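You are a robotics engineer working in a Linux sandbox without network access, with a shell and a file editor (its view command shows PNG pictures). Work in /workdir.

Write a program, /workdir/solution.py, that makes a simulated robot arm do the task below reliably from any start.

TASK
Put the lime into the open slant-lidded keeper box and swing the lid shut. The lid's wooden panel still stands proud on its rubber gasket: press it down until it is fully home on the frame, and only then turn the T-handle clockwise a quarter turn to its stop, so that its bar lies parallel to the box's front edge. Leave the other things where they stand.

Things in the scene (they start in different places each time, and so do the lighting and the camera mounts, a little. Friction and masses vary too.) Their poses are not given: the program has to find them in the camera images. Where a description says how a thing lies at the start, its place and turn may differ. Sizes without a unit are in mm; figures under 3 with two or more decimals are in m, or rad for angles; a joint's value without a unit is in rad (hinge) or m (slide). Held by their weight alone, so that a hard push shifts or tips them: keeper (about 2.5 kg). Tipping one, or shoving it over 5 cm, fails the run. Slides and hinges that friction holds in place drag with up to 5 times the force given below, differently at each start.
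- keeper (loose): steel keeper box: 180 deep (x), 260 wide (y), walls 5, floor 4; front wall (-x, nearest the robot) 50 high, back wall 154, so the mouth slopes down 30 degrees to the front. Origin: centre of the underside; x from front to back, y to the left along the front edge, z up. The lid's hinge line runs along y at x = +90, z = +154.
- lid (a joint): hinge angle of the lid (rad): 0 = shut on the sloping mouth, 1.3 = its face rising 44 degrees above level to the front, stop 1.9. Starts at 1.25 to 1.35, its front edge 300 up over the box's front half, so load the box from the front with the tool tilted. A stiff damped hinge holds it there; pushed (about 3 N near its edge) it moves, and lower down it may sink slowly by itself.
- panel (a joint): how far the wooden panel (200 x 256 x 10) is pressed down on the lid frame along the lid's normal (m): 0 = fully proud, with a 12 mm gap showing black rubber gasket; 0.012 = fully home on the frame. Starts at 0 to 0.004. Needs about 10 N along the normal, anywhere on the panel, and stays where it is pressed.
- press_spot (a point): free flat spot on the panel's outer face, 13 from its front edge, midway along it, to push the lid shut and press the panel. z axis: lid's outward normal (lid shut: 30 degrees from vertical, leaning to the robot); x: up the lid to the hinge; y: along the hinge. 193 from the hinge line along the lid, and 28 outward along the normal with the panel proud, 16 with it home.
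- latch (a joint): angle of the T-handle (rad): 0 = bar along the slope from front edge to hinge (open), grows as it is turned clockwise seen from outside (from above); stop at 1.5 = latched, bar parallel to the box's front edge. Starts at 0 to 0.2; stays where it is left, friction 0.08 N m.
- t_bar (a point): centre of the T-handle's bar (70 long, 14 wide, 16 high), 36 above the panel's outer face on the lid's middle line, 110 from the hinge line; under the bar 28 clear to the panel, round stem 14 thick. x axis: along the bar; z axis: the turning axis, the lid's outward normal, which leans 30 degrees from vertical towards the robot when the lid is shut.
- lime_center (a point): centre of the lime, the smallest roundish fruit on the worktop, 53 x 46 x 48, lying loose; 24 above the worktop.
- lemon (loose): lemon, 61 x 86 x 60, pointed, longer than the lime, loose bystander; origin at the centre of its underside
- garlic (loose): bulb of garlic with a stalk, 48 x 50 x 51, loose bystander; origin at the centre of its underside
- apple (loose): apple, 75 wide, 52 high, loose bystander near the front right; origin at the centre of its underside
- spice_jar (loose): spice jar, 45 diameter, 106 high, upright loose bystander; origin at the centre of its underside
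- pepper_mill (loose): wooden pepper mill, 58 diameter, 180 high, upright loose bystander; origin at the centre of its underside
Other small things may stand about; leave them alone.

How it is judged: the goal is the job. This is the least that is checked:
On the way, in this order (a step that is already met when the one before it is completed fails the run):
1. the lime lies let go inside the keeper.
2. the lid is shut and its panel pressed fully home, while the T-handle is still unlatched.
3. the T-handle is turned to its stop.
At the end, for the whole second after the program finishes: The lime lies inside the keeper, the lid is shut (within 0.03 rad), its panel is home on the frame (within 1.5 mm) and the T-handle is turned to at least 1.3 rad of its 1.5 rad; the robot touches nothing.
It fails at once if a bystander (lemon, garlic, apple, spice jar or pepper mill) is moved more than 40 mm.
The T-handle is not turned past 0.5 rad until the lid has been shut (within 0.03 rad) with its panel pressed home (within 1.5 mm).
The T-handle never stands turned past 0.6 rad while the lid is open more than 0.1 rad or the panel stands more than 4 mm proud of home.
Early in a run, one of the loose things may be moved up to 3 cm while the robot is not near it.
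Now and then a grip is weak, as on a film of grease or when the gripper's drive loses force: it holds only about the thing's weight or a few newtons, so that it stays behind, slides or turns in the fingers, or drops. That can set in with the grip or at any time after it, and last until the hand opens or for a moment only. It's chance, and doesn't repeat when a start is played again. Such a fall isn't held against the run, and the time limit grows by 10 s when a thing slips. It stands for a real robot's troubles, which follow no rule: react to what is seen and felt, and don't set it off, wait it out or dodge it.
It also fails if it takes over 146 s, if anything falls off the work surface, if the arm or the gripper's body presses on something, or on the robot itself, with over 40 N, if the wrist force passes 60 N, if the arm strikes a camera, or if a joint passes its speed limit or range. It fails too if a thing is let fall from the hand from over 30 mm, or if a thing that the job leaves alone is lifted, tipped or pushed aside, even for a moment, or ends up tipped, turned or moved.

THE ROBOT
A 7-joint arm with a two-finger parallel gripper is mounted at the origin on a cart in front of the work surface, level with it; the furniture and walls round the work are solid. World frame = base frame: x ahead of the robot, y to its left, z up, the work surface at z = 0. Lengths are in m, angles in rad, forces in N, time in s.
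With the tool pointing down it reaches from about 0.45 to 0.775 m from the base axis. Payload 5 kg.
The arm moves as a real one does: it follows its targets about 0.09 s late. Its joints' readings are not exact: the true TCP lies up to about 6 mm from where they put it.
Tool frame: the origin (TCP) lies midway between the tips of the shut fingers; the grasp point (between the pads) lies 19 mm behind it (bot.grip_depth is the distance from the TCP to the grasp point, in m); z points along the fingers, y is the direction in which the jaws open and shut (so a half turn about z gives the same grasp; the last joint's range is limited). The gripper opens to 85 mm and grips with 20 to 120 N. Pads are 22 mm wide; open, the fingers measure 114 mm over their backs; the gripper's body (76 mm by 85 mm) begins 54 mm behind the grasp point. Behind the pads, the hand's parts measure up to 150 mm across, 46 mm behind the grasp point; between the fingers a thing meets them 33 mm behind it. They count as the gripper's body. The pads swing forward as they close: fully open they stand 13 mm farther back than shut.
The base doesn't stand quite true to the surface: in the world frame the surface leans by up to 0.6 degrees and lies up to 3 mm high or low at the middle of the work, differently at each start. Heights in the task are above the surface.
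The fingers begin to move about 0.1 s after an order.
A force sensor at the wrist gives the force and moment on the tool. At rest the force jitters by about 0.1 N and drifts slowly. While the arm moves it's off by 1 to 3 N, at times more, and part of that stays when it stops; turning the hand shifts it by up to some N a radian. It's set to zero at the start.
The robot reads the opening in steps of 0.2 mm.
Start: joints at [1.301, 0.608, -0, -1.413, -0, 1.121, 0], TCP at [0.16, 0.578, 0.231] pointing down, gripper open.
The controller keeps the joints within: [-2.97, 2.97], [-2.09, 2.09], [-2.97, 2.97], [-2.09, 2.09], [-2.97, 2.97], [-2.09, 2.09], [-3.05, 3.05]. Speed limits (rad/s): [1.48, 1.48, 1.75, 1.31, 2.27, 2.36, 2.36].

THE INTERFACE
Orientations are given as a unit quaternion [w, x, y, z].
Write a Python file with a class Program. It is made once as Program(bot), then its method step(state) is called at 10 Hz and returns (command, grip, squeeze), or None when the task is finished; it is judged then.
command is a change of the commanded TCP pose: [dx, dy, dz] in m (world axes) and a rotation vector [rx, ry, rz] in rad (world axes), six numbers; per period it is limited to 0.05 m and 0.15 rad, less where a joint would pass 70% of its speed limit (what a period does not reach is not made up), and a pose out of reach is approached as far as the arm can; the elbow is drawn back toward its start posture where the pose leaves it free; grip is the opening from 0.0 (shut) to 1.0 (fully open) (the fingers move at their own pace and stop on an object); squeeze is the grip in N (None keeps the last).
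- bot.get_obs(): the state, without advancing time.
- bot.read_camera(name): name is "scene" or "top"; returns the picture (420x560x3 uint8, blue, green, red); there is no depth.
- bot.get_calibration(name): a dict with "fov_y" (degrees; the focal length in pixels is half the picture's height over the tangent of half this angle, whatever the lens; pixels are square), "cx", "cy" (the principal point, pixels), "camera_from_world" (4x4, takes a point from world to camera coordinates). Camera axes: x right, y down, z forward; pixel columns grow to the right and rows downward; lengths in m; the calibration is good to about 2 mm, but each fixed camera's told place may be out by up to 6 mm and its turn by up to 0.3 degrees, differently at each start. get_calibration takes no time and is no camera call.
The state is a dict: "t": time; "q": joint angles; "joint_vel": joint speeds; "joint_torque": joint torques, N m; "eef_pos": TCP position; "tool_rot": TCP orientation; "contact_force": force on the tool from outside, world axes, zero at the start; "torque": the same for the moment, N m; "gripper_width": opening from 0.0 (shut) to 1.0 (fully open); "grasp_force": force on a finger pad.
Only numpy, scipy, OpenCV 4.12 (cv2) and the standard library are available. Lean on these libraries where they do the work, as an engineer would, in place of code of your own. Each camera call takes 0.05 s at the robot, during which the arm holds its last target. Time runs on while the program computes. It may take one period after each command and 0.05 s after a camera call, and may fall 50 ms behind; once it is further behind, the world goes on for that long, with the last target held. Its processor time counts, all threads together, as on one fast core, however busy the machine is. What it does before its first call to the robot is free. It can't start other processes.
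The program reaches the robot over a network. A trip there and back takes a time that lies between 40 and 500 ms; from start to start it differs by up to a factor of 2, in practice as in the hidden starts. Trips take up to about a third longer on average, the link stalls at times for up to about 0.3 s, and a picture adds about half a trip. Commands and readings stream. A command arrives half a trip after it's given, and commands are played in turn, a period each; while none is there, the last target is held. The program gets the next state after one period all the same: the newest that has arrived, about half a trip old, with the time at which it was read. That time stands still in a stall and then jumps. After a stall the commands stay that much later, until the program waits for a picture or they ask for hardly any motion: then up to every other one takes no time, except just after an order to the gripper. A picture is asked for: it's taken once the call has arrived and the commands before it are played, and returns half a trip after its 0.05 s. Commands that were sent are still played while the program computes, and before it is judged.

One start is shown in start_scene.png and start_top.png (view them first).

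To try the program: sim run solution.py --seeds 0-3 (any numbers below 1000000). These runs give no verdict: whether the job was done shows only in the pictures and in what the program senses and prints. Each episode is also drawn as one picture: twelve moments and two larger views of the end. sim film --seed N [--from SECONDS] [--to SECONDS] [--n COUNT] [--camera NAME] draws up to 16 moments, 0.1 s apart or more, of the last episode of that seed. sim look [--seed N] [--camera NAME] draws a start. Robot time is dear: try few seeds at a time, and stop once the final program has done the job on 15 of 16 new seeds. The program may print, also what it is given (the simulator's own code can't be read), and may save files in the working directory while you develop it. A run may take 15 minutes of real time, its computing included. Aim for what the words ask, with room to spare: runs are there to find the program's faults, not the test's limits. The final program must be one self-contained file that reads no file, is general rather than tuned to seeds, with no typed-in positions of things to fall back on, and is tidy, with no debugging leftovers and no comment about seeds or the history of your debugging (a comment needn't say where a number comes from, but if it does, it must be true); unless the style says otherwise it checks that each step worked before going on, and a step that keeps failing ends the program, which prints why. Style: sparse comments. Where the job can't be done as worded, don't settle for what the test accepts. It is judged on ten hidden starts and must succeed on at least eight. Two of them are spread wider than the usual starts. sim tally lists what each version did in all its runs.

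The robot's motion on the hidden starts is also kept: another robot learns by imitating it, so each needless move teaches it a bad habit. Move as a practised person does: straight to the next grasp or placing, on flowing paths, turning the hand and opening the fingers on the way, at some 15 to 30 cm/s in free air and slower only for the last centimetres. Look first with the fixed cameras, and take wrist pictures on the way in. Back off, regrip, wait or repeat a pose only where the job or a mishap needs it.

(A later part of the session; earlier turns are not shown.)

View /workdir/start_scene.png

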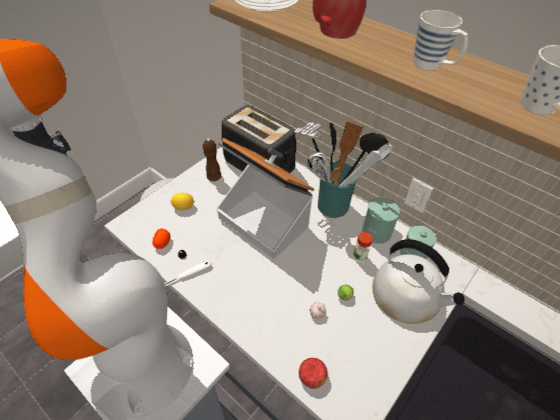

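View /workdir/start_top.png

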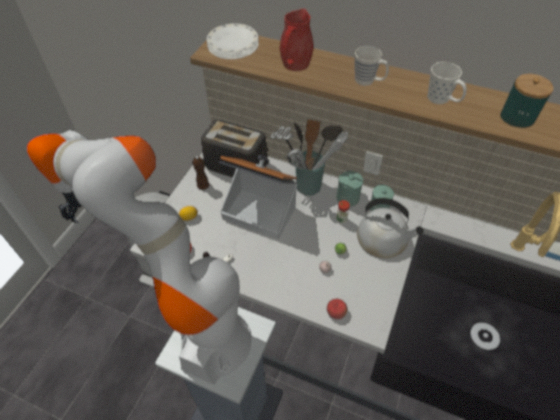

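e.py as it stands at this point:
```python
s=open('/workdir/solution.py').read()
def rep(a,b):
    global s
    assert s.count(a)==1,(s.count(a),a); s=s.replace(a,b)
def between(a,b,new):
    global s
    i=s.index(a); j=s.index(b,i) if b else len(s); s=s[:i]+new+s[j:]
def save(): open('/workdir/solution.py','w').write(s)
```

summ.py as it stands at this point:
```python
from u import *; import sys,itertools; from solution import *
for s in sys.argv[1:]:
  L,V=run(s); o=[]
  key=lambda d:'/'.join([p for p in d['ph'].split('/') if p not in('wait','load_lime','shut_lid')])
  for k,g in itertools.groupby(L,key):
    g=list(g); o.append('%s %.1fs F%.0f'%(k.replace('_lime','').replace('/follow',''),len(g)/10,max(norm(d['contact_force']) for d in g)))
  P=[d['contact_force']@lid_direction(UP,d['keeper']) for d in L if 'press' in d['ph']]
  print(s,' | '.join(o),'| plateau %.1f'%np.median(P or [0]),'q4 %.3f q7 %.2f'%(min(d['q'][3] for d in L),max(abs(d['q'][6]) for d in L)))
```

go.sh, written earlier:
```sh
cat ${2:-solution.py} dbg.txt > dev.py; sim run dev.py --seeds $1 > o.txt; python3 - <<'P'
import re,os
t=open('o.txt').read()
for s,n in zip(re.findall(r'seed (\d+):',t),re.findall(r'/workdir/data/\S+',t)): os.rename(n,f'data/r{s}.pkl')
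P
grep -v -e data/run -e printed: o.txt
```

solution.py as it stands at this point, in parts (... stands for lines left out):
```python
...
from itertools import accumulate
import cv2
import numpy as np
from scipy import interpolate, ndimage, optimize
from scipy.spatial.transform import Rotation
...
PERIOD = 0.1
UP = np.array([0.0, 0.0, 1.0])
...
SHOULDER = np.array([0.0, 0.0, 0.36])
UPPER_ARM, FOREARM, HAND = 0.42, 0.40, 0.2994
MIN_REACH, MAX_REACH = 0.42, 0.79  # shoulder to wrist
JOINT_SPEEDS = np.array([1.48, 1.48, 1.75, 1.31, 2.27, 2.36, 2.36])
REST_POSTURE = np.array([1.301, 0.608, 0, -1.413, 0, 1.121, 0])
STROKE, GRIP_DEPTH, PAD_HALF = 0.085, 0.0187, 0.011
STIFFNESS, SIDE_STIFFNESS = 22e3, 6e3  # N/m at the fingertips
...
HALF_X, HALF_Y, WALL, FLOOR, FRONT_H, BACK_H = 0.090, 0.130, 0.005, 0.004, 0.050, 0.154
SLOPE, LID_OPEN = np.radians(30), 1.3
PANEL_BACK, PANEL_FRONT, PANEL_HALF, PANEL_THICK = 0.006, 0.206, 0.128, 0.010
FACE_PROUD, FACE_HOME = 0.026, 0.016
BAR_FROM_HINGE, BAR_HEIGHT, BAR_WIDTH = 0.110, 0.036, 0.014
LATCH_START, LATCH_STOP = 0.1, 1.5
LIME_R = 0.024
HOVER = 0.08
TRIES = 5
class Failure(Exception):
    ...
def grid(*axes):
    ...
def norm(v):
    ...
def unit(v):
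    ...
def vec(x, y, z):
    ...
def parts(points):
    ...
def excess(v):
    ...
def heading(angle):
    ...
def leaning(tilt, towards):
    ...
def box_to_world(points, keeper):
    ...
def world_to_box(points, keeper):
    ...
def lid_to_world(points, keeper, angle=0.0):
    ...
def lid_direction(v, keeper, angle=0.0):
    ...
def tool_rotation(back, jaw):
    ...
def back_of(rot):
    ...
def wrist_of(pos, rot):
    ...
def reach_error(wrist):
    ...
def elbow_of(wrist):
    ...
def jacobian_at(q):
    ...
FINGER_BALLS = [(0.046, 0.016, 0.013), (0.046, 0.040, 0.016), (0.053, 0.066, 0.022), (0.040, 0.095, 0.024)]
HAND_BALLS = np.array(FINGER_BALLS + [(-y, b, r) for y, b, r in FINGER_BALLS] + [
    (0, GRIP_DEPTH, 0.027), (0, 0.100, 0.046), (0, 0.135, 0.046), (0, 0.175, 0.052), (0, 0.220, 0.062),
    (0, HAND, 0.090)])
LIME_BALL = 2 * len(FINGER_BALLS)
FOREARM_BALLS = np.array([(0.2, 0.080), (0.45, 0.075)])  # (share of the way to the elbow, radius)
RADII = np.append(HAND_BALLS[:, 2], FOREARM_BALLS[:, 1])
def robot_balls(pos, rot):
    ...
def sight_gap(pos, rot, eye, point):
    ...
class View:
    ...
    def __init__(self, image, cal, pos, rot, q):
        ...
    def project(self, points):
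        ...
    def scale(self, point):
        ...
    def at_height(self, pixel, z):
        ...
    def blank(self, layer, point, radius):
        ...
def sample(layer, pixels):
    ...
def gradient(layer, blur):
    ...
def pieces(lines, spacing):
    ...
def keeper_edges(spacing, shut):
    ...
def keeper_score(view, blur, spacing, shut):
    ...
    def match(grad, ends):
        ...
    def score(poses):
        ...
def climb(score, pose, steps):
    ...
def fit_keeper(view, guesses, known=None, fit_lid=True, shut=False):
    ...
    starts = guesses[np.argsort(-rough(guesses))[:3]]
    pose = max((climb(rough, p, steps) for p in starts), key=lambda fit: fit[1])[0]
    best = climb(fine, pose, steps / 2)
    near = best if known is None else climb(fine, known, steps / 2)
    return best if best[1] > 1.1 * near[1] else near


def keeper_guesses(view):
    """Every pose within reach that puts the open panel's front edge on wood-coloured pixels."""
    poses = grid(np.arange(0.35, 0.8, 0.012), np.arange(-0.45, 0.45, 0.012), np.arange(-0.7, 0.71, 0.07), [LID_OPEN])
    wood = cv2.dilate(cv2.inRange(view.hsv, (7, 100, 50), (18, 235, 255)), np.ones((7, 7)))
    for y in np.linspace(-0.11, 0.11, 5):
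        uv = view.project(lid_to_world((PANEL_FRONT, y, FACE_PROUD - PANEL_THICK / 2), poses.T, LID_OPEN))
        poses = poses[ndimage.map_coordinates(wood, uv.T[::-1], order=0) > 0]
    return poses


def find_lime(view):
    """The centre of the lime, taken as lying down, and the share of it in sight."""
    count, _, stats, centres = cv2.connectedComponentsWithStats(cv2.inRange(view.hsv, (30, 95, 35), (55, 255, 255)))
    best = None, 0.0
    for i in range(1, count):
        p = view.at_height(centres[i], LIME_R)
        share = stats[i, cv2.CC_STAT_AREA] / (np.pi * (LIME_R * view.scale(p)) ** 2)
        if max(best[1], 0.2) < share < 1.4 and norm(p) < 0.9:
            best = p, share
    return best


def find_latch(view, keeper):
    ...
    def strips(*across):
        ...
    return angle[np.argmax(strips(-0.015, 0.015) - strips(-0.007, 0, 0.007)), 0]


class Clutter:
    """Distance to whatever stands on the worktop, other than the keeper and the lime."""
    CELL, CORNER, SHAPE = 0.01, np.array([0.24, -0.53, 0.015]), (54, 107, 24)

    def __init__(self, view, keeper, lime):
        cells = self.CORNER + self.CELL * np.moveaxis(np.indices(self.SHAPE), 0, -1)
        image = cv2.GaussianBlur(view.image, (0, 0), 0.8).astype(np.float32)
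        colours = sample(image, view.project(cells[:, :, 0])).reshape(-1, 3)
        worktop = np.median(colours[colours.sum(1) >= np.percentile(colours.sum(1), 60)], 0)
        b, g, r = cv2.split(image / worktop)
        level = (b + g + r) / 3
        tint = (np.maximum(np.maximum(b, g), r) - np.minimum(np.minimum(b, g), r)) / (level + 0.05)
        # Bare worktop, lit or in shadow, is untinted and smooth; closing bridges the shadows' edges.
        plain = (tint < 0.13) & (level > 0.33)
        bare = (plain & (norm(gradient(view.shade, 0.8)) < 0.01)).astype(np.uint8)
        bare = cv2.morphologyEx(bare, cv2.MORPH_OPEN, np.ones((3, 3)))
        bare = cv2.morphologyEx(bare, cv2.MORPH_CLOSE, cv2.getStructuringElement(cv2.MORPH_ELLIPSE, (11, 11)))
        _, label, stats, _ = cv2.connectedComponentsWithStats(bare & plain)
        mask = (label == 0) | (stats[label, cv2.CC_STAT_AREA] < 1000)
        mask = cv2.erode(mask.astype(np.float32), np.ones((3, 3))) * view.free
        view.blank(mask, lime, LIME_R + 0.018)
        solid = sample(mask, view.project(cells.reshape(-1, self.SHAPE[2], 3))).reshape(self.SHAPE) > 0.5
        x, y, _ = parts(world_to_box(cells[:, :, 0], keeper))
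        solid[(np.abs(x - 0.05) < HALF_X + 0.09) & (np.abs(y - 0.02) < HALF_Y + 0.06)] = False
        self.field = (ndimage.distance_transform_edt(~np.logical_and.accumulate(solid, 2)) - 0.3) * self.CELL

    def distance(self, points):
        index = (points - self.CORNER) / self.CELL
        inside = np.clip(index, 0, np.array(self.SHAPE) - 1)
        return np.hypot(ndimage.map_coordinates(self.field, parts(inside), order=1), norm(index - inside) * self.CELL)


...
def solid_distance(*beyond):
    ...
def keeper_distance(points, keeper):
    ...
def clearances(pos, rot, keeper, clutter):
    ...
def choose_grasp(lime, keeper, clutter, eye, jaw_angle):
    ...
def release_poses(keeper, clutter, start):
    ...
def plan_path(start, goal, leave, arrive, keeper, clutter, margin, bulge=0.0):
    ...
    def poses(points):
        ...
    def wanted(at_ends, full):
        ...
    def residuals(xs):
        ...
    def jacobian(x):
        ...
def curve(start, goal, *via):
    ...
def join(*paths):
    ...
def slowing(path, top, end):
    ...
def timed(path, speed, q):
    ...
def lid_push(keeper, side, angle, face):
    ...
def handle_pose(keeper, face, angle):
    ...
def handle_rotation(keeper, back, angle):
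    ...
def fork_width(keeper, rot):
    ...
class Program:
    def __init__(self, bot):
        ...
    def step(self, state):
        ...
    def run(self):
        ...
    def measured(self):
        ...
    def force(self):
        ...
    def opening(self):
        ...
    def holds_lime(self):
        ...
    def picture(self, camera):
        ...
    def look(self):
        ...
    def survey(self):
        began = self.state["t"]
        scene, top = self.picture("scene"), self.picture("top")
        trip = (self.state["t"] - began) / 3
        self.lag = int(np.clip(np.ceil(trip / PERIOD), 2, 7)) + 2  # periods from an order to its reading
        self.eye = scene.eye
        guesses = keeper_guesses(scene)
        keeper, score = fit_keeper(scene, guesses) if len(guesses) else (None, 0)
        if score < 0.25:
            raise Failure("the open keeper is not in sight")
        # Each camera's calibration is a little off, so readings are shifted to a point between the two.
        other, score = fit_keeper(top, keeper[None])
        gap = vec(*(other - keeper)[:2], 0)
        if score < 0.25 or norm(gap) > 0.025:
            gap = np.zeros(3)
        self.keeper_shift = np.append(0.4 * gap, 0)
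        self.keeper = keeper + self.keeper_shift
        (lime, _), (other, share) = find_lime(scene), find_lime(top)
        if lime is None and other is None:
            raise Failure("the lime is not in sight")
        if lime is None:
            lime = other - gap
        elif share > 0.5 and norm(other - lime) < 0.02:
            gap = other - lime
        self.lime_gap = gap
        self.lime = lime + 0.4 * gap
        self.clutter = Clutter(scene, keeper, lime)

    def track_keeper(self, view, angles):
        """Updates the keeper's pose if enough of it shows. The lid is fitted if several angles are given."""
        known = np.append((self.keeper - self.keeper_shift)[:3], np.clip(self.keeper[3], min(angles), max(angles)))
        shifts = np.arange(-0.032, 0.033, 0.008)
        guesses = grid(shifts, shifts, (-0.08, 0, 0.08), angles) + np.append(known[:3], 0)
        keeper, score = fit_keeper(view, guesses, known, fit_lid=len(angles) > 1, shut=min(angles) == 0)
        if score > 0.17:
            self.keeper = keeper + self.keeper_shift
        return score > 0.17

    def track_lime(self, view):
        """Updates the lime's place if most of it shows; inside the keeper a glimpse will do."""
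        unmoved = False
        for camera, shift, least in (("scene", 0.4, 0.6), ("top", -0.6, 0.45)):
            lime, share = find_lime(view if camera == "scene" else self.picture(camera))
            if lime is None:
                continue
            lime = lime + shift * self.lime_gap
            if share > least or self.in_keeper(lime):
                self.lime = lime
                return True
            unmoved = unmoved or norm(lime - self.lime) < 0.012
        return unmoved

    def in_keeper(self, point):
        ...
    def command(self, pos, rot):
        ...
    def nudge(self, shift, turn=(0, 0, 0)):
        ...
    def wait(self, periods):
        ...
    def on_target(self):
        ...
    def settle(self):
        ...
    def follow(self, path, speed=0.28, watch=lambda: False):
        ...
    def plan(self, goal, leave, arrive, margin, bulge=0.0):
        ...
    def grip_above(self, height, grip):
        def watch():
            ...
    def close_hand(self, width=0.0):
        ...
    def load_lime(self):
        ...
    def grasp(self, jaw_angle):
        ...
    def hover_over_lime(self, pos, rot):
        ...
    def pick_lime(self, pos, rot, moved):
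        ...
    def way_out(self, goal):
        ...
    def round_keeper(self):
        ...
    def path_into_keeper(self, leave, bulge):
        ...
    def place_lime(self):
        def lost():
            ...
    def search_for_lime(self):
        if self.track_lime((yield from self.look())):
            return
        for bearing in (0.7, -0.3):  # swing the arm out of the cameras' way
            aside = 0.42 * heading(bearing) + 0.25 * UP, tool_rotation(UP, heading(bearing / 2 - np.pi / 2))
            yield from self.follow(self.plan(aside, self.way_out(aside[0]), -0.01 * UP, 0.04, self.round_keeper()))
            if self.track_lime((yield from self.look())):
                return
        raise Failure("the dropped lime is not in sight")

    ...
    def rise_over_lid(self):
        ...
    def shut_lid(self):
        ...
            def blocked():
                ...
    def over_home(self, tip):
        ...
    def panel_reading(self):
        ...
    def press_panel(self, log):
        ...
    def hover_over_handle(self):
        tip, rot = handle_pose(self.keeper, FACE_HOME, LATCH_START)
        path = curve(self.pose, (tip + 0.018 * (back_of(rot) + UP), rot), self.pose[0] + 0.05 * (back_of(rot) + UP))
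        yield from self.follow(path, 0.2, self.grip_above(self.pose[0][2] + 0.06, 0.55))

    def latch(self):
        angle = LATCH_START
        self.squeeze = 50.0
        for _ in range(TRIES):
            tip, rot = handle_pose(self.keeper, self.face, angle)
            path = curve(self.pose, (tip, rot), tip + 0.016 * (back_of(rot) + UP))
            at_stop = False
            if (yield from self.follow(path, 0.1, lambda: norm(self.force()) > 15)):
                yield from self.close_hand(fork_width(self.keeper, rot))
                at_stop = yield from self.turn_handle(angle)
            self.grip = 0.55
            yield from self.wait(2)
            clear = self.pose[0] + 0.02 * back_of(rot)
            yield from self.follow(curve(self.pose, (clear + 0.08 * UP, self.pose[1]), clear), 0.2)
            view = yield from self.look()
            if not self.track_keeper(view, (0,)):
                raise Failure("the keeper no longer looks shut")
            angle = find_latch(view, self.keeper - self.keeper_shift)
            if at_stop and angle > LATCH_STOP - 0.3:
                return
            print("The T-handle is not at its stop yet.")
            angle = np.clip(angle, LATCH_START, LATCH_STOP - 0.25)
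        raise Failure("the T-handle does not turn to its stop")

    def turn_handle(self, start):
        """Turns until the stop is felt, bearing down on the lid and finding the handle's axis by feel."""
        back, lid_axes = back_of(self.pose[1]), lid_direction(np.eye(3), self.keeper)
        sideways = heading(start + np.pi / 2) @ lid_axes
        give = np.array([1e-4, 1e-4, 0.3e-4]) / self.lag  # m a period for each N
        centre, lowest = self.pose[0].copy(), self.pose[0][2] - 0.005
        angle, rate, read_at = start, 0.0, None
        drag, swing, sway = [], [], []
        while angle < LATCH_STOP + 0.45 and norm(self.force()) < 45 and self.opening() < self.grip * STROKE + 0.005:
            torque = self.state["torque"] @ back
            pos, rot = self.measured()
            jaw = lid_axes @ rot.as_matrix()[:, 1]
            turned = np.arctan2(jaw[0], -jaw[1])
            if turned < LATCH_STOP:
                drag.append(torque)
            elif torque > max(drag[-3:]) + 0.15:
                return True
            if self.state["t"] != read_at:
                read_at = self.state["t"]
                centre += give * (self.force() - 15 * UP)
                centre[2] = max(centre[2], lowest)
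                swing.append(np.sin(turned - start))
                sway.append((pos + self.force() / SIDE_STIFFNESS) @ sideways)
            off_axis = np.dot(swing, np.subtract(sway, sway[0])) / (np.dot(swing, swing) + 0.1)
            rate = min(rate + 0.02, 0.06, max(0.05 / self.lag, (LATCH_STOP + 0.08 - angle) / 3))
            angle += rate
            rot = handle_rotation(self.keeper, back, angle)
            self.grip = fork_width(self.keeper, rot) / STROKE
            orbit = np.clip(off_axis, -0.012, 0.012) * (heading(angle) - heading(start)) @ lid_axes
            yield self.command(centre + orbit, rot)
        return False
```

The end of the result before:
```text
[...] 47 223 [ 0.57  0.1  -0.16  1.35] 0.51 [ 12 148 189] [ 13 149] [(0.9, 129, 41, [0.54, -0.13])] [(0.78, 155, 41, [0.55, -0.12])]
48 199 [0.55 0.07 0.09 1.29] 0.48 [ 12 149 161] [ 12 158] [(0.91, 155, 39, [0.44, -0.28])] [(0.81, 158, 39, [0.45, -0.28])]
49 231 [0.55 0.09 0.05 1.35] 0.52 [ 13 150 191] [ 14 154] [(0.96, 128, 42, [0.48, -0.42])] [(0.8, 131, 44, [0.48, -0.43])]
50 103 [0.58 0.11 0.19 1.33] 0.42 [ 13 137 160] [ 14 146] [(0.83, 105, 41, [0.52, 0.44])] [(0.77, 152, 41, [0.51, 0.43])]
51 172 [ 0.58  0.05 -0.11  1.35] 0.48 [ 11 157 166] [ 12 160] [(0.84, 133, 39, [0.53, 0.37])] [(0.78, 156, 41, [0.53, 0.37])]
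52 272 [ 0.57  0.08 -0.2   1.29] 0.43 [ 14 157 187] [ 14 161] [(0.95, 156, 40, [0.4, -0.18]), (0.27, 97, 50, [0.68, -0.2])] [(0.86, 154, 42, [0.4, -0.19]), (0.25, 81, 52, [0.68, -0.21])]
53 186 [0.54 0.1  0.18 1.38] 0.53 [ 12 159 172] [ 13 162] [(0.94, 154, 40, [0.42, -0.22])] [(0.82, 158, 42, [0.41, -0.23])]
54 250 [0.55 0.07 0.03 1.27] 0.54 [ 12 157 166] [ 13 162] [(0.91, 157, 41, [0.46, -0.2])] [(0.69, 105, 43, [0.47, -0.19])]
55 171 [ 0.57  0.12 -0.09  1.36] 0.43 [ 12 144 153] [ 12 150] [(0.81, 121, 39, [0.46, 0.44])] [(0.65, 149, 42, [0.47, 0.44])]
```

```bash
cd /workdir; python3 - <<'E'
from e import *
rep("(30, 95, 35), (55, 255, 255)","(30, 60, 35), (52, 255, 255)")
rep("(7, 100, 50)","(7, 80, 50)")
rep('("scene", 0.4, 0.6), ("top", -0.6, 0.45)','("scene", 0.4, 0.7), ("top", -0.6, 0.58)')
rep("elif share > 0.5 and norm(other - lime) < 0.02:","elif share > 0.62 and norm(other - lime) < 0.03:")
rep("norm(gap) > 0.025","norm(gap) > 0.03")
rep('''        (lime, _), (other, share) = find_lime(scene), find_lime(top)
        if lime is None and other is None:''','''        (lime, shown), (other, share) = find_lime(scene), find_lime(top)
        if max(shown, share) < 0.5:''')
rep("        if lime is None:\n            lime = other - gap","        if shown < 0.5:\n            lime = other - gap")
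rep("the dropped lime is not in sight","the lime is no longer in sight")
save()
E
cat > t8.py <<'E'
exec(open('t3.py').read().split('rng=')[0])
ims=[]
for s in range(20,56):
    d=load(s); p=Program(Bot(d)); p.state=d['st']; p.pose=p.measured(); p.survey()
    g=p.grasp(np.arctan2(p.lime[1],p.lime[0])/2-np.pi/2); b=back_of(g[1])
    o=rep(p,p.plan((g[0]+.08*b,g[1]),p.way_out(g[0]),.02*b,.05)); p.pose=g
    o+=rep(p,p.path_into_keeper(.05*b,.07)); c=clearances(*g,p.keeper,p.clutter); gc=np.delete(c[1],8).min()
    print(s,o,p.lime[:2].round(2),'tilt %.2f gc %.0f gk %.0f sight %.0f'%(np.arccos(min(1,b[2])),1e3*gc,1e3*c[0].min(),1e3*sight_gap(g[0]+.08*b,g[1],p.eye,p.lime)),(p.lime_gap*1e3).round()[:2],(p.keeper_shift*2500).round()[:2])
    if min(gc,c[0].min())<.028:
        v=p.picture('scene'); u0=v.project(p.lime).round().astype(int)-[55,65]; im=cv2.resize(cv2.getRectSubPix(v.image,(111,111),tuple((u0+55).astype(float))),None,fx=4,fy=4,interpolation=cv2.INTER_CUBIC)
        for q,r in list(zip(robot_balls(*g),RADII))[:9]: cv2.circle(im,((v.project(q)-u0+.5)*4).astype(int),int(4*r*v.scale(q)),(255,0,0))
        cv2.putText(im,str(s),(5,25),0,.8,(0,0,255),2); ims.append(im)
ims+=[ims[0]*0]*(-len(ims)%4)
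cv2.imwrite('a.png',np.vstack([np.hstack(ims[i:i+4]) for i in range(0,len(ims),4)]))
E
OMP_NUM_THREADS=1 python3 t8.py
```

View /workdir/a.png

```text
20 | k  90(b 9@63) c  40 r 0.420 len 1.02| k  20(b 4@99) c  42 r 0.419 len 0.68 [ 0.39 -0.37] tilt 0.00 gc 43 gk 228 sight 6 [-3. -4.] [-9. -1.]
21 | k 138(b13@99) c  57 r 0.457 len 0.38| k  23(b 6@95) c  48 r 0.438 len 0.40 [0.35 0.29] tilt 0.00 gc 48 gk 120 sight 27 [8. 3.] [-2.  3.]
22 | k  49(b 9@64) c  39 r 0.420 len 1.09| k  16(b 2@91) c  39 r 0.419 len 0.63 [ 0.42 -0.43] tilt 0.00 gc 39 gk 244 sight 10 [ 9. -5.] [10. -3.]
23 | k  64(b 8@99) c 102 r 0.486 len 0.46| k  23(b 6@95) c  99 r 0.435 len 0.32 [0.46 0.27] tilt 0.15 gc 99 gk 31 sight 15 [ 6. -9.] [  1. -10.]
24 | k  78(b12@70) c  24 r 0.420 len 0.91| k  19(b13@93) c  18 r 0.419 len 0.59 [ 0.33 -0.29] tilt 0.00 gc 24 gk 182 sight 8 [-4.  9.] [-8.  9.]
25 | k  97(b12@69) c  41 r 0.420 len 0.97| k  18(b 6@99) c  23 r 0.420 len 0.63 [ 0.31 -0.35] tilt 0.00 gc 23 gk 195 sight 4 [-2.  4.] [-8.  3.]
26 | k  70(b13@99) c  64 r 0.482 len 0.43| k  18(b 2@99) c  51 r 0.419 len 0.41 [0.4  0.27] tilt 0.00 gc 51 gk 45 sight 28 [ 1. -4.] [ 0. -8.]
27 | k  48(b11@73) c  34 r 0.420 len 0.93| k  27(b 4@99) c  31 r 0.420 len 0.51 [ 0.47 -0.27] tilt 0.00 gc 31 gk 109 sight 14 [ 2. -5.] [ 6. -3.]
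28 | k  72(b13@99) c  24 r 0.606 len 0.47| k  21(b 9@99) c  12 r 0.476 len 0.40 [0.56 0.4 ] tilt 0.15 gc 12 gk 45 sight 29 [5. 8.] [-0. 10.]
29 | k  72(b12@99) c  34 r 0.566 len 0.46| k  21(b13@96) c  37 r 0.420 len 0.37 [0.5 0.3] tilt 0.15 gc 37 gk 44 sight 24 [-21.   6.] [10. 11.]
30 | k  48(b11@77) c  45 r 0.420 len 0.84| k  16(b13@96) c  70 r 0.420 len 0.35 [ 0.5  -0.13] tilt 0.30 gc 70 gk 21 sight 2 [-14.  -4.] [-17.  -3.]
31 | k 157(b13@99) c  45 r 0.510 len 0.37| k  20(b 6@94) c  78 r 0.421 len 0.47 [0.38 0.33] tilt 0.00 gc 78 gk 140 sight 31 [11.  2.] [11.  2.]
32 | k  47(b11@68) c  41 r 0.419 len 0.98| k  21(b 6@98) c  21 r 0.420 len 0.64 [ 0.53 -0.31] tilt 0.30 gc 25 gk 141 sight -8 [ 7. 12.] [ 4. 14.]
33 | k 140(b13@99) c  33 r 0.599 len 0.40| k  23(b13@97) c  23 r 0.422 len 0.47 [0.46 0.42] tilt 0.00 gc 23 gk 124 sight 33 [-1.  5.] [-0.  7.]
34 | k  68(b 9@59) c  40 r 0.420 len 1.10| k  19(b13@94) c  38 r 0.419 len 0.76 [ 0.45 -0.44] tilt 0.15 gc 38 gk 300 sight 3 [-4. -8.] [-4. -6.]
35 | k  74(b11@67) c  48 r 0.420 len 0.88| k  18(b 9@99) c  35 r 0.420 len 0.44 [ 0.41 -0.24] tilt 0.00 gc 35 gk 104 sight 13 [ 0. 11.] [-3. 11.]
36 | k  93(b13@99) c  66 r 0.472 len 0.39| k  20(b13@96) c  65 r 0.420 len 0.40 [0.37 0.29] tilt 0.00 gc 66 gk 70 sight 29 [-10.  -9.] [-13.  -6.]
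37 | k  50(b11@72) c  53 r 0.420 len 0.93| k  19(b13@86) c  32 r 0.417 len 0.49 [ 0.5  -0.26] tilt 0.00 gc 32 gk 127 sight 16 [3. 5.] [2. 9.]
38 | k  48(b11@74) c  44 r 0.420 len 0.93| k  18(b 9@99) c  34 r 0.420 len 0.45 [ 0.45 -0.28] tilt 0.00 gc 34 gk 109 sight 12 [11. 11.] [ 5. 10.]
39 | k 101(b12@66) c  31 r 0.420 len 0.94| k  24(b13@93) c  19 r 0.419 len 0.59 [ 0.36 -0.31] tilt 0.00 gc 22 gk 207 sight 8 [-5.  1.] [-8.  0.]
40 | k  50(b 9@61) c  41 r 0.419 len 1.02| k  23(b 9@99) c  37 r 0.420 len 0.68 [ 0.47 -0.36] tilt 0.15 gc 37 gk 243 sight 5 [-17. -16.] [0. 0.]
41 | k  85(b13@99) c 117 r 0.488 len 0.40| k  22(b 6@92) c  85 r 0.420 len 0.40 [0.38 0.3 ] tilt 0.00 gc 85 gk 57 sight 29 [-7.  3.] [-5. -0.]
42 | k  81(b12@77) c  63 r 0.420 len 0.88| k  18(b 2@96) c  39 r 0.420 len 0.45 [ 0.43 -0.24] tilt 0.00 gc 39 gk 105 sight 13 [ 3. -2.] [-1. -1.]
43 | k  52(b12@99) c  63 r 0.420 len 0.80| k  21(b 9@99) c 102 r 0.420 len 0.34 [ 0.43 -0.15] tilt 0.00 gc 102 gk 24 sight 15 [-5. -1.] [-11.  -1.]
44 | k  79(b 2@99) c  33 r 0.576 len 0.50| k  20(b 0@99) c  14 r 0.419 len 0.64 [0.56 0.33] tilt 0.15 gc 19 gk 65 sight 27 [-1.  1.] [-6. -1.]
45 | k  50(b11@81) c  38 r 0.420 len 0.85| k  19(b13@93) c  10 r 0.419 len 0.39 [ 0.53 -0.17] tilt 0.30 gc 20 gk 36 sight 2 [ 14. -12.] [ 19. -13.]
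46 | k  60(b12@79) c  48 r 0.419 len 0.91| k  21(b13@96) c  27 r 0.420 len 0.42 [ 0.44 -0.26] tilt 0.00 gc 28 gk 84 sight 12 [ 6. -0.] [6. 2.]
47 | k  49(b11@77) c  35 r 0.420 len 0.85| k  24(b 9@99) c  24 r 0.420 len 0.49 [ 0.55 -0.13] tilt 0.15 gc 24 gk 39 sight 10 [7. 5.] [7. 7.]
48 | k  50(b11@74) c  52 r 0.420 len 0.92| k  17(b 6@96) c  32 r 0.420 len 0.58 [ 0.44 -0.28] tilt 0.15 gc 34 gk 99 sight 12 [4. 0.] [4. 6.]
49 | k  52(b 9@60) c  33 r 0.420 len 1.08| k  18(b 6@99) c  21 r 0.420 len 0.65 [ 0.48 -0.43] tilt 0.15 gc 21 gk 281 sight 2 [ 2. -9.] [ 5. -9.]
50 | k 125(b14@99) c  34 r 0.617 len 0.42| k  22(b13@96) c  19 r 0.420 len 0.50 [0.51 0.44] tilt 0.00 gc 33 gk 99 sight 34 [-6. -7.] [ -5. -10.]
51 | k  95(b13@99) c  45 r 0.529 len 0.45| k  23(b 6@95) c  23 r 0.420 len 0.43 [0.53 0.37] tilt 0.30 gc 26 gk 81 sight 16 [4. 5.] [2. 1.]
52 | k  50(b11@77) c  56 r 0.420 len 0.84| k  23(b13@98) c  75 r 0.420 len 0.51 [ 0.4  -0.19] tilt 0.00 gc 75 gk 81 sight 13 [-1. -8.] [ -5. -13.]
53 | k  70(b12@73) c  41 r 0.420 len 0.86| k  18(b 6@99) c  35 r 0.420 len 0.47 [ 0.41 -0.22] tilt 0.00 gc 35 gk 118 sight 11 [ -4. -10.] [ 4. -5.]
54 | k  48(b11@80) c  63 r 0.420 len 0.87| k  15(b 6@99) c  72 r 0.420 len 0.42 [ 0.47 -0.2 ] tilt 0.00 gc 72 gk 47 sight 16 [7. 4.] [5. 6.]
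55 | k  83(b13@99) c  24 r 0.589 len 0.39| k  23(b 6@94) c  14 r 0.437 len 0.47 [0.46 0.44] tilt 0.15 gc 14 gk 76 sight 25 [ 3. -1.] [-7. -1.]
```

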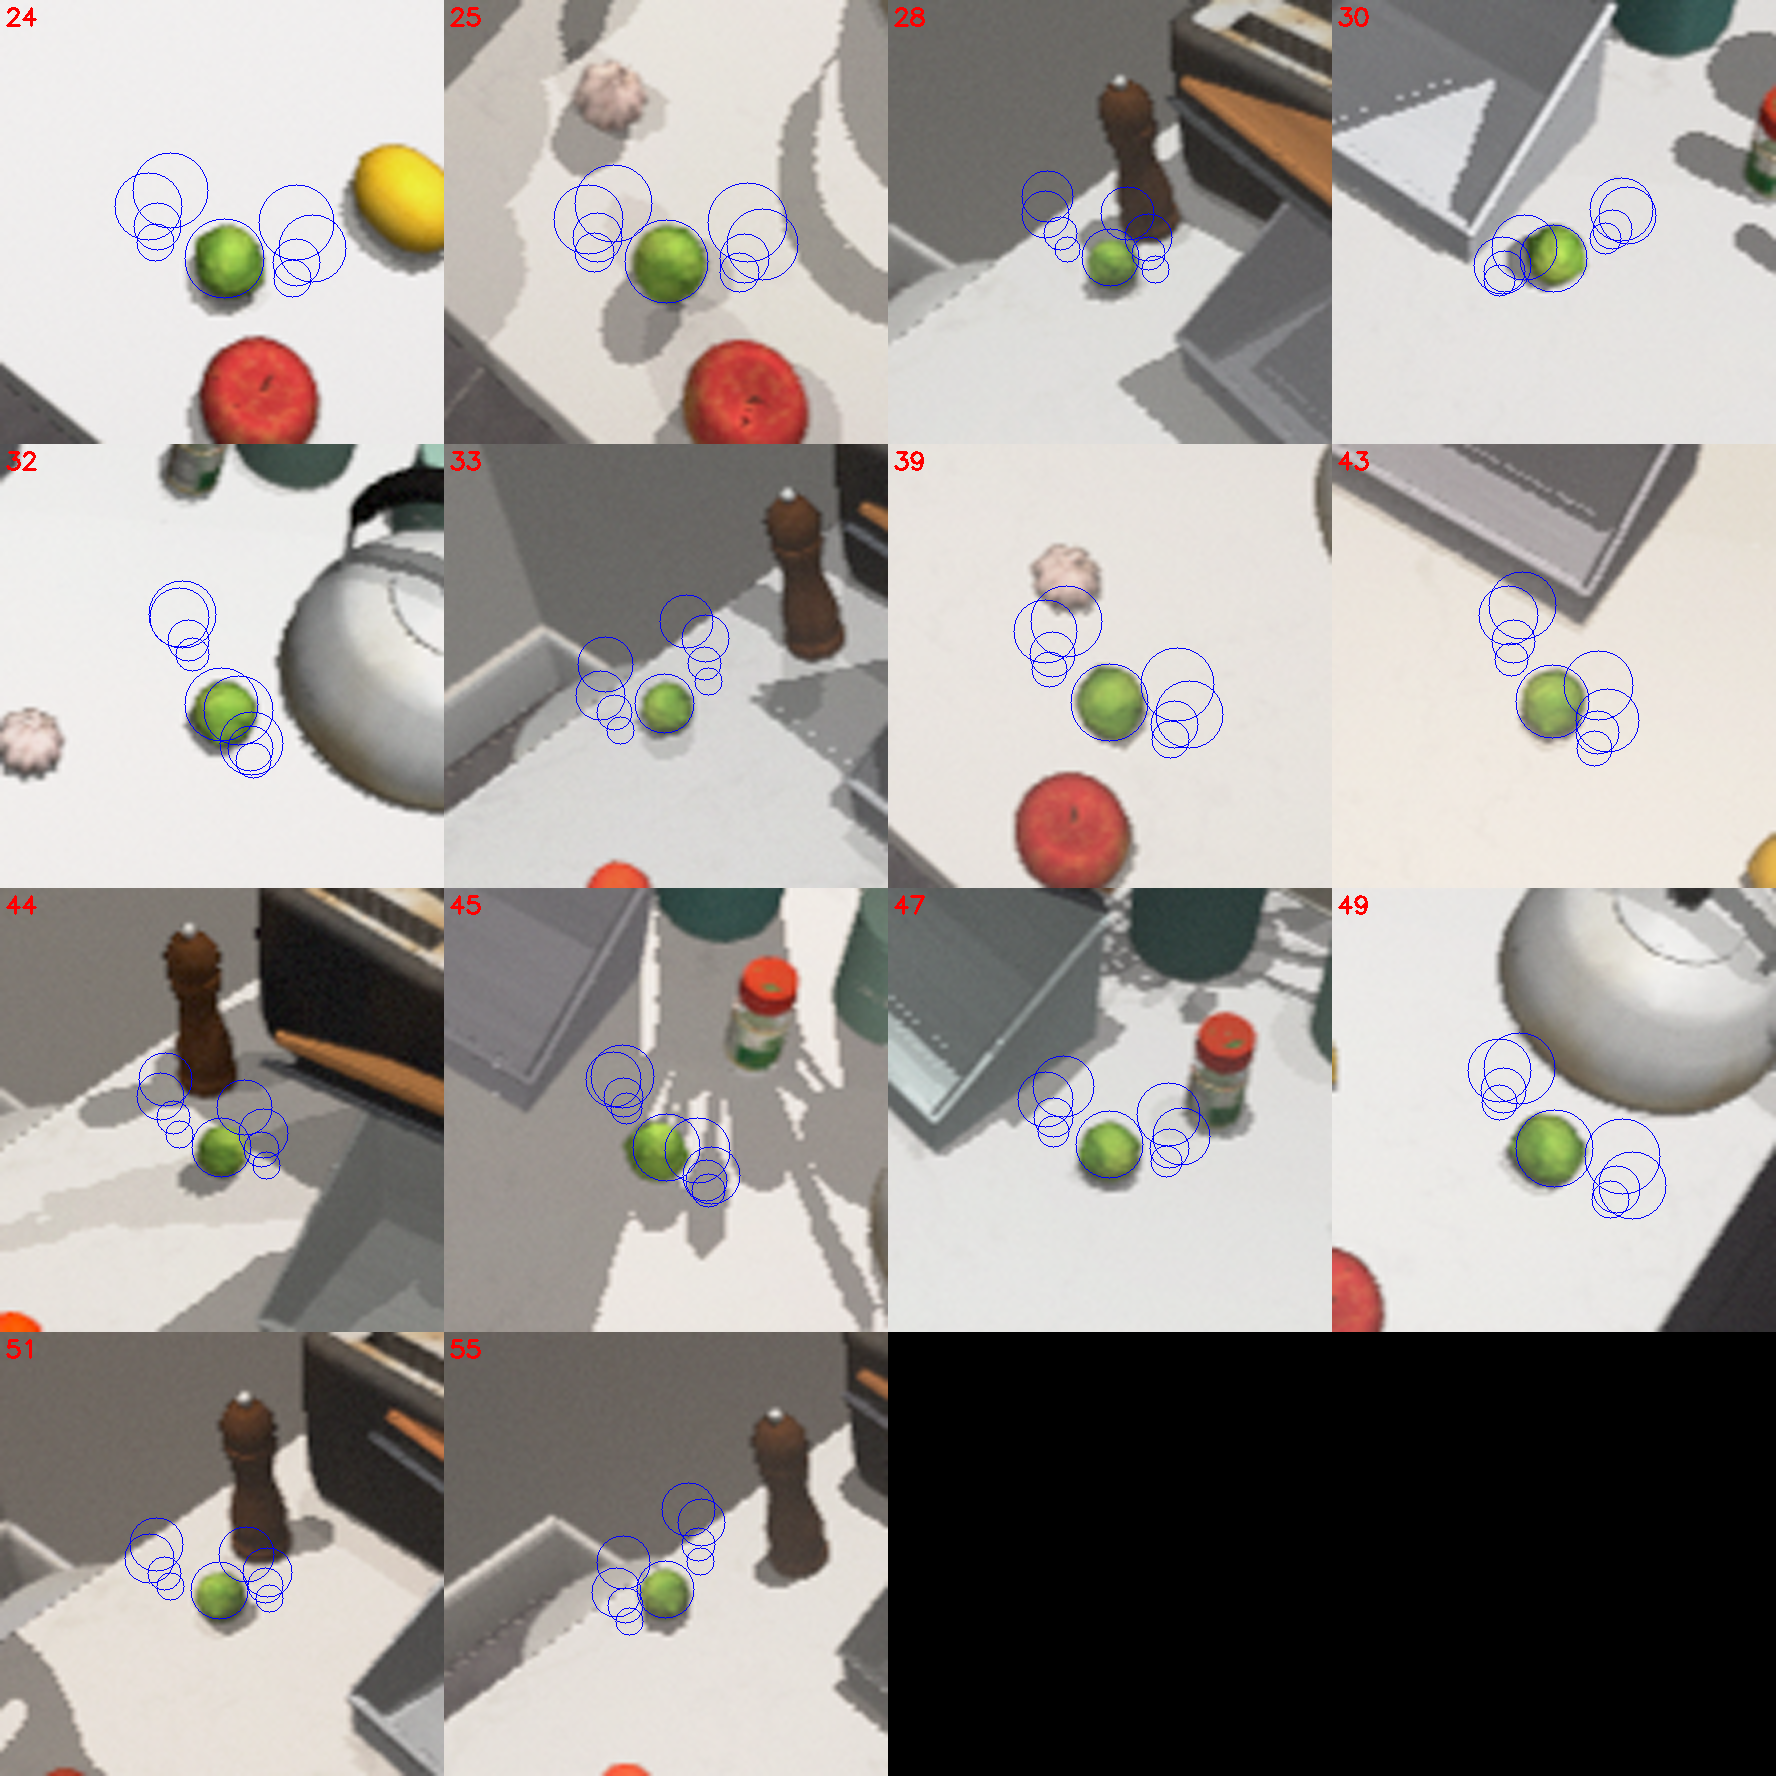

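```bash
cd /workdir; python3 - <<'E'
from e import *
between("        # Each camera's calibration","    def track_keeper",'''        (lime, shown), (lime_top, shown_top) = find_lime(scene), find_lime(top)
        if max(shown, shown_top) < 0.5:
            raise Failure("the lime is not in sight")
        # Each camera's calibration is a little off, so readings are shifted to a point between the two.
        keeper_top, score = fit_keeper(top, poses_around(keeper, keeper[3:]))
        gaps = [vec(*(keeper_top - keeper)[:2], 0)] if score > 0.25 else []
        if min(shown, shown_top) > 0.62:
            gaps.append(lime_top - lime)
        gaps = [gap for gap in gaps if norm(gap) < 0.03] or [np.zeros(3)]
        if norm(gaps[0] - gaps[-1]) > 0.013:  # one of the two things moved between the pictures
            gaps = [min(gaps, key=norm)]
        self.keeper_shift, self.lime_gap = np.append(TOP_WEIGHT * gaps[0], 0), gaps[-1]
        if shown < 0.5:
            lime = lime_top - self.lime_gap
        self.keeper = keeper + self.keeper_shift
        self.lime = lime + TOP_WEIGHT * self.lime_gap
        self.clutter = Clutter(scene, keeper, lime, self.lime - lime)

''')
rep('''        shifts = np.arange(-0.032, 0.033, 0.008)
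        guesses = grid(shifts, shifts, (-0.08, 0, 0.08), angles) + np.append(known[:3], 0)
''','''        guesses = poses_around(known, angles)
''')
rep("def keeper_guesses(",'''def poses_around(keeper, lid_angles):
    shifts = np.arange(-0.032, 0.033, 0.008)
    return grid(shifts, shifts, (-0.08, 0, 0.08), lid_angles) + np.append(keeper[:3], 0)


def keeper_guesses(''')
rep('("scene", 0.4, 0.7), ("top", -0.6, 0.58)','("scene", TOP_WEIGHT, 0.7), ("top", TOP_WEIGHT - 1, 0.58)')
rep("TRIES = 5","HANDLE_OPENING = 0.65\nTOP_WEIGHT = 0.38  # trust in the top camera, which is the farther one\nTRIES = 5")
rep("0.06, 0.55))","0.06, HANDLE_OPENING))"); rep("self.grip = 0.55","self.grip = HANDLE_OPENING")
rep("def __init__(self, view, keeper, lime):\n","def __init__(self, view, keeper, lime, shift):\n        self.origin = self.CORNER + shift\n")
rep("(points - self.CORNER)","(points - self.origin)")
rep("            if turned < LATCH_STOP:","            if turned < LATCH_STOP or not drag:")
save()
E
for s in 28-30 32 40 45; do bash go.sh $s | grep -v -e drawn; done; python3 summ.py 28 29 30 32 40 45
```

```text
seed 28: ran (34.16 s, 0.53 s of it while the program computed)
  peaks (forces smoothed over 0.04 s; joint_speed as a share of its limit): {'wrist_N': 35.2, 'joint_speed': 0.53}
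      t 4.6 keeper True [0. 0. 0.] 1.277
      t 4.6 lime True [-18.  -5.] 0.86
      t 5.5 lime True [0. 0.] 0.86
      t 13.5 keeper True [-0. -0.  2.] 1.276
      t 13.5 lime True [-40. -16.] 0.83
      t 24.8 keeper True [ 1.  0. -1.] -0.001
      t 24.8 keeper True [0. 0. 0.] 0.0
      t 30.5 turn True face err 1.8 [5.6 1.5 5.1] lag 7
      t 32.5 keeper True [ 2.  8. -0.] 0.0
      latch 1.50
    Done: lime inside, lid shut, panel home, T-handle turned.
seed 29: ran (41.78 s, 0.58 s of it while the program computed)
  peaks (forces smoothed over 0.04 s; joint_speed as a share of its limit): {'wrist_N': 35.03, 'joint_speed': 0.54}
      t 5.2 keeper True [0. 0. 2.] 1.315
      t 5.2 lime True [28. -3.] 0.94
      t 5.9 lime True [0. 0.] 0.94
    The lime slipped from the hand.
      t 10.9 lime True [-0. 10.] 0.0
      t 13.6 keeper True [-0.  0. -0.] 1.315
      t 13.6 lime True [-1.  1.] 0.9
      t 21.6 keeper True [ 2. -0. -0.] 1.307
      t 21.6 lime True [-32.  -7.] 0.91
      t 32.1 keeper True [  3.   0. -12.] -0.013
      t 32.1 keeper True [0. 0. 0.] 0.0
      t 38.4 turn True face err 0.8 [-2.9 -0.5 10.2] lag 6
      t 40.2 keeper True [  1.   1. -14.] 0.0
      latch 1.54
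    Done: lime inside, lid shut, panel home, T-handle turned.
seed 30: ran (35.78 s, 0.67 s of it while the program computed)
  peaks (forces smoothed over 0.04 s; joint_speed as a share of its limit): {'wrist_N': 35.05, 'joint_speed': 0.54}
      t 5.1 keeper True [-20.  21.   1.] 1.298
      t 5.1 lime True [-2. -4.] 0.75
      t 15.0 keeper True [ 0. -1. -1.] 1.298
      t 15.0 lime True [10. -5.] 0.91
      t 26.2 keeper True [  5.   1. -19.] -0.026
      t 26.2 keeper True [-0. -1.  7.] 0.0
      t 32.7 turn True face err -2.7 [-2.2 -0.7 11.2] lag 5
      t 34.3 keeper True [  1.  -0. -56.] 0.0
      latch 1.54
    Done: lime inside, lid shut, panel home, T-handle turned.
3 run
seed 32: ran (37.18 s, 0.65 s of it while the program computed)
  peaks (forces smoothed over 0.04 s; joint_speed as a share of its limit): {'wrist_N': 37.93, 'joint_speed': 0.54}
      t 5.8 keeper True [-0. -0.  2.] 1.342
      t 5.8 lime True [-10. -31.] 0.75
      t 6.4 lime True [-1. -0.] 0.73
      t 11.6 keeper True [ 0.  1. -0.] 1.342
      t 17.0 keeper True [ 0. -0. -3.] 1.341
      t 17.0 lime True [-1.  8.] 0.89
      t 27.1 keeper True [1. 1. 1.] -0.019
      t 27.1 keeper True [-0. -1.  3.] 0.0
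      t 33.9 turn True face err 0.9 [-1.7  0.7  9.8] lag 6
      t 35.6 keeper True [  2.   6. -43.] 0.0
      latch 1.66
    Done: lime inside, lid shut, panel home, T-handle turned.
1 run
seed 40: ran (39.41 s, 0.73 s of it while the program computed)
  peaks (forces smoothed over 0.04 s; joint_speed as a share of its limit): {'wrist_N': 33.53, 'joint_speed': 0.63}
      t 6.4 keeper True [-30.  -1. -12.] 1.306
      t 6.4 lime True [-4.  3.] 0.77
      t 11.4 keeper True [ 3.  9. 30.] 1.306
      t 17.6 keeper True [  5.   2. -17.] 1.309
      t 17.6 lime True [14.  4.] 0.95
      t 29.1 keeper True [ 1. -1. -4.] 0.015
      t 29.1 keeper True [ 0.  0. -1.] 0.0
      t 35.9 turn True face err 0.2 [-1.6 -0.8  9.2] lag 7
      t 37.8 keeper True [  2.   5. -55.] 0.0
      latch 1.50
    Done: lime inside, lid shut, panel home, T-handle turned.
1 run
seed 45: ran (33.77 s, 0.66 s of it while the program computed)
  peaks (forces smoothed over 0.04 s; joint_speed as a share of its limit): {'wrist_N': 41.27, 'joint_speed': 0.53}
      t 5.8 keeper False [0. 0. 0.] 1.336
      t 5.8 lime True [-0.  0.] 0.96
      t 9.6 keeper False [0. 0. 0.] 1.336
      t 15.3 keeper True [ -2. -27.   2.] 1.319
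      t 15.3 lime True [ -8. -12.] 0.92
      t 23.8 keeper True [-2. -1.  6.] -0.019
      t 23.8 keeper True [-0. -0. -1.] 0.0
      t 30.3 turn True face err 4.9 [-4.2 -2.4 11.8] lag 7
      t 32.2 keeper True [  0.   5. -18.] 0.0
      latch 1.62
    Done: lime inside, lid shut, panel home, T-handle turned.
1 run
28 hover_over 2.1s F2 | pick 1.2s F3 | pick/close_hand 1.1s F10 | place 2.3s F8 | place 0.3s F1 | rise_over_lid 2.3s F2 | follow 2.4s F6 | settle 0.7s F3 | press_panel 5.6s F20 | hover_over_handle 1.5s F36 | latch 0.8s F1 | latch/close_hand 1.1s F26 | latch/turn_handle/turn_handle 3.8s F25 | latch 0.2s F9 | latch 0.9s F24 |  0.1s F1 | plateau 9.4 q4 -2.034 q7 2.15
29 hover_over 3.1s F2 | pick 1.4s F2 | pick/close_hand 1.0s F8 | place 1.1s F8 | hover_over 2.0s F2 | pick 1.2s F6 | pick/close_hand 1.0s F9 | place 2.4s F9 | place 0.3s F2 | rise_over_lid 2.4s F3 | follow 2.4s F7 | settle 0.6s F5 | press_panel 5.4s F21 | hover_over_handle 1.2s F35 | latch 0.8s F2 | latch/close_hand 1.0s F1 | latch/turn_handle/turn_handle 4.4s F10 | latch 0.2s F13 | latch 0.9s F15 |  0.1s F1 | plateau 9.3 q4 -2.067 q7 1.86
30 hover_over 3.6s F3 | pick 1.2s F2 | pick/close_hand 0.9s F10 | place 4.2s F10 | place 0.3s F1 | rise_over_lid 2.6s F3 | follow 2.4s F6 | settle 0.5s F4 | press_panel 6.5s F22 | hover_over_handle 1.2s F35 | latch 0.8s F2 | latch/close_hand 0.8s F2 | latch/turn_handle/turn_handle 4.7s F11 | latch 0.2s F12 | latch 0.9s F10 |  0.1s F0 | plateau 9.0 q4 -2.067 q7 2.03
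32 hover_over 3.9s F2 | pick 1.4s F2 | pick/close_hand 1.1s F5 | place 4.1s F6 | place 0.3s F2 | rise_over_lid 2.3s F2 | follow 2.4s F6 | settle 0.6s F5 | press_panel 5.0s F22 | hover_over_handle 1.2s F38 | latch 0.8s F1 | latch/close_hand 1.2s F1 | latch/turn_handle/turn_handle 4.7s F10 | latch 0.2s F11 | latch 0.9s F12 |  0.1s F1 | plateau 9.3 q4 -2.068 q7 1.92
40 hover_over 4.1s F2 | pick 1.2s F2 | pick/close_hand 1.1s F8 | place 4.2s F9 | place 0.3s F2 | rise_over_lid 2.5s F3 | follow 2.4s F4 | settle 0.7s F1 | press_panel 6.1s F24 | hover_over_handle 1.4s F34 | latch 0.8s F1 | latch/close_hand 1.1s F3 | latch/turn_handle/turn_handle 4.7s F11 | latch 0.2s F10 | latch 0.9s F10 |  0.1s F2 | plateau 9.2 q4 -2.067 q7 2.16
45 hover_over 3.6s F2 | pick 1.2s F2 | pick/close_hand 1.0s F15 | place 2.8s F10 | place 0.3s F1 | rise_over_lid 2.6s F3 | follow 2.6s F9 | settle 0.6s F12 | press_panel 3.1s F21 | hover_over_handle 1.3s F42 | latch 0.8s F2 | latch/close_hand 1.0s F16 | latch/turn_handle/turn_handle 4.6s F12 | latch 0.2s F14 | latch 0.9s F15 |  0.1s F0 | plateau 9.3 q4 -2.069 q7 1.52
```

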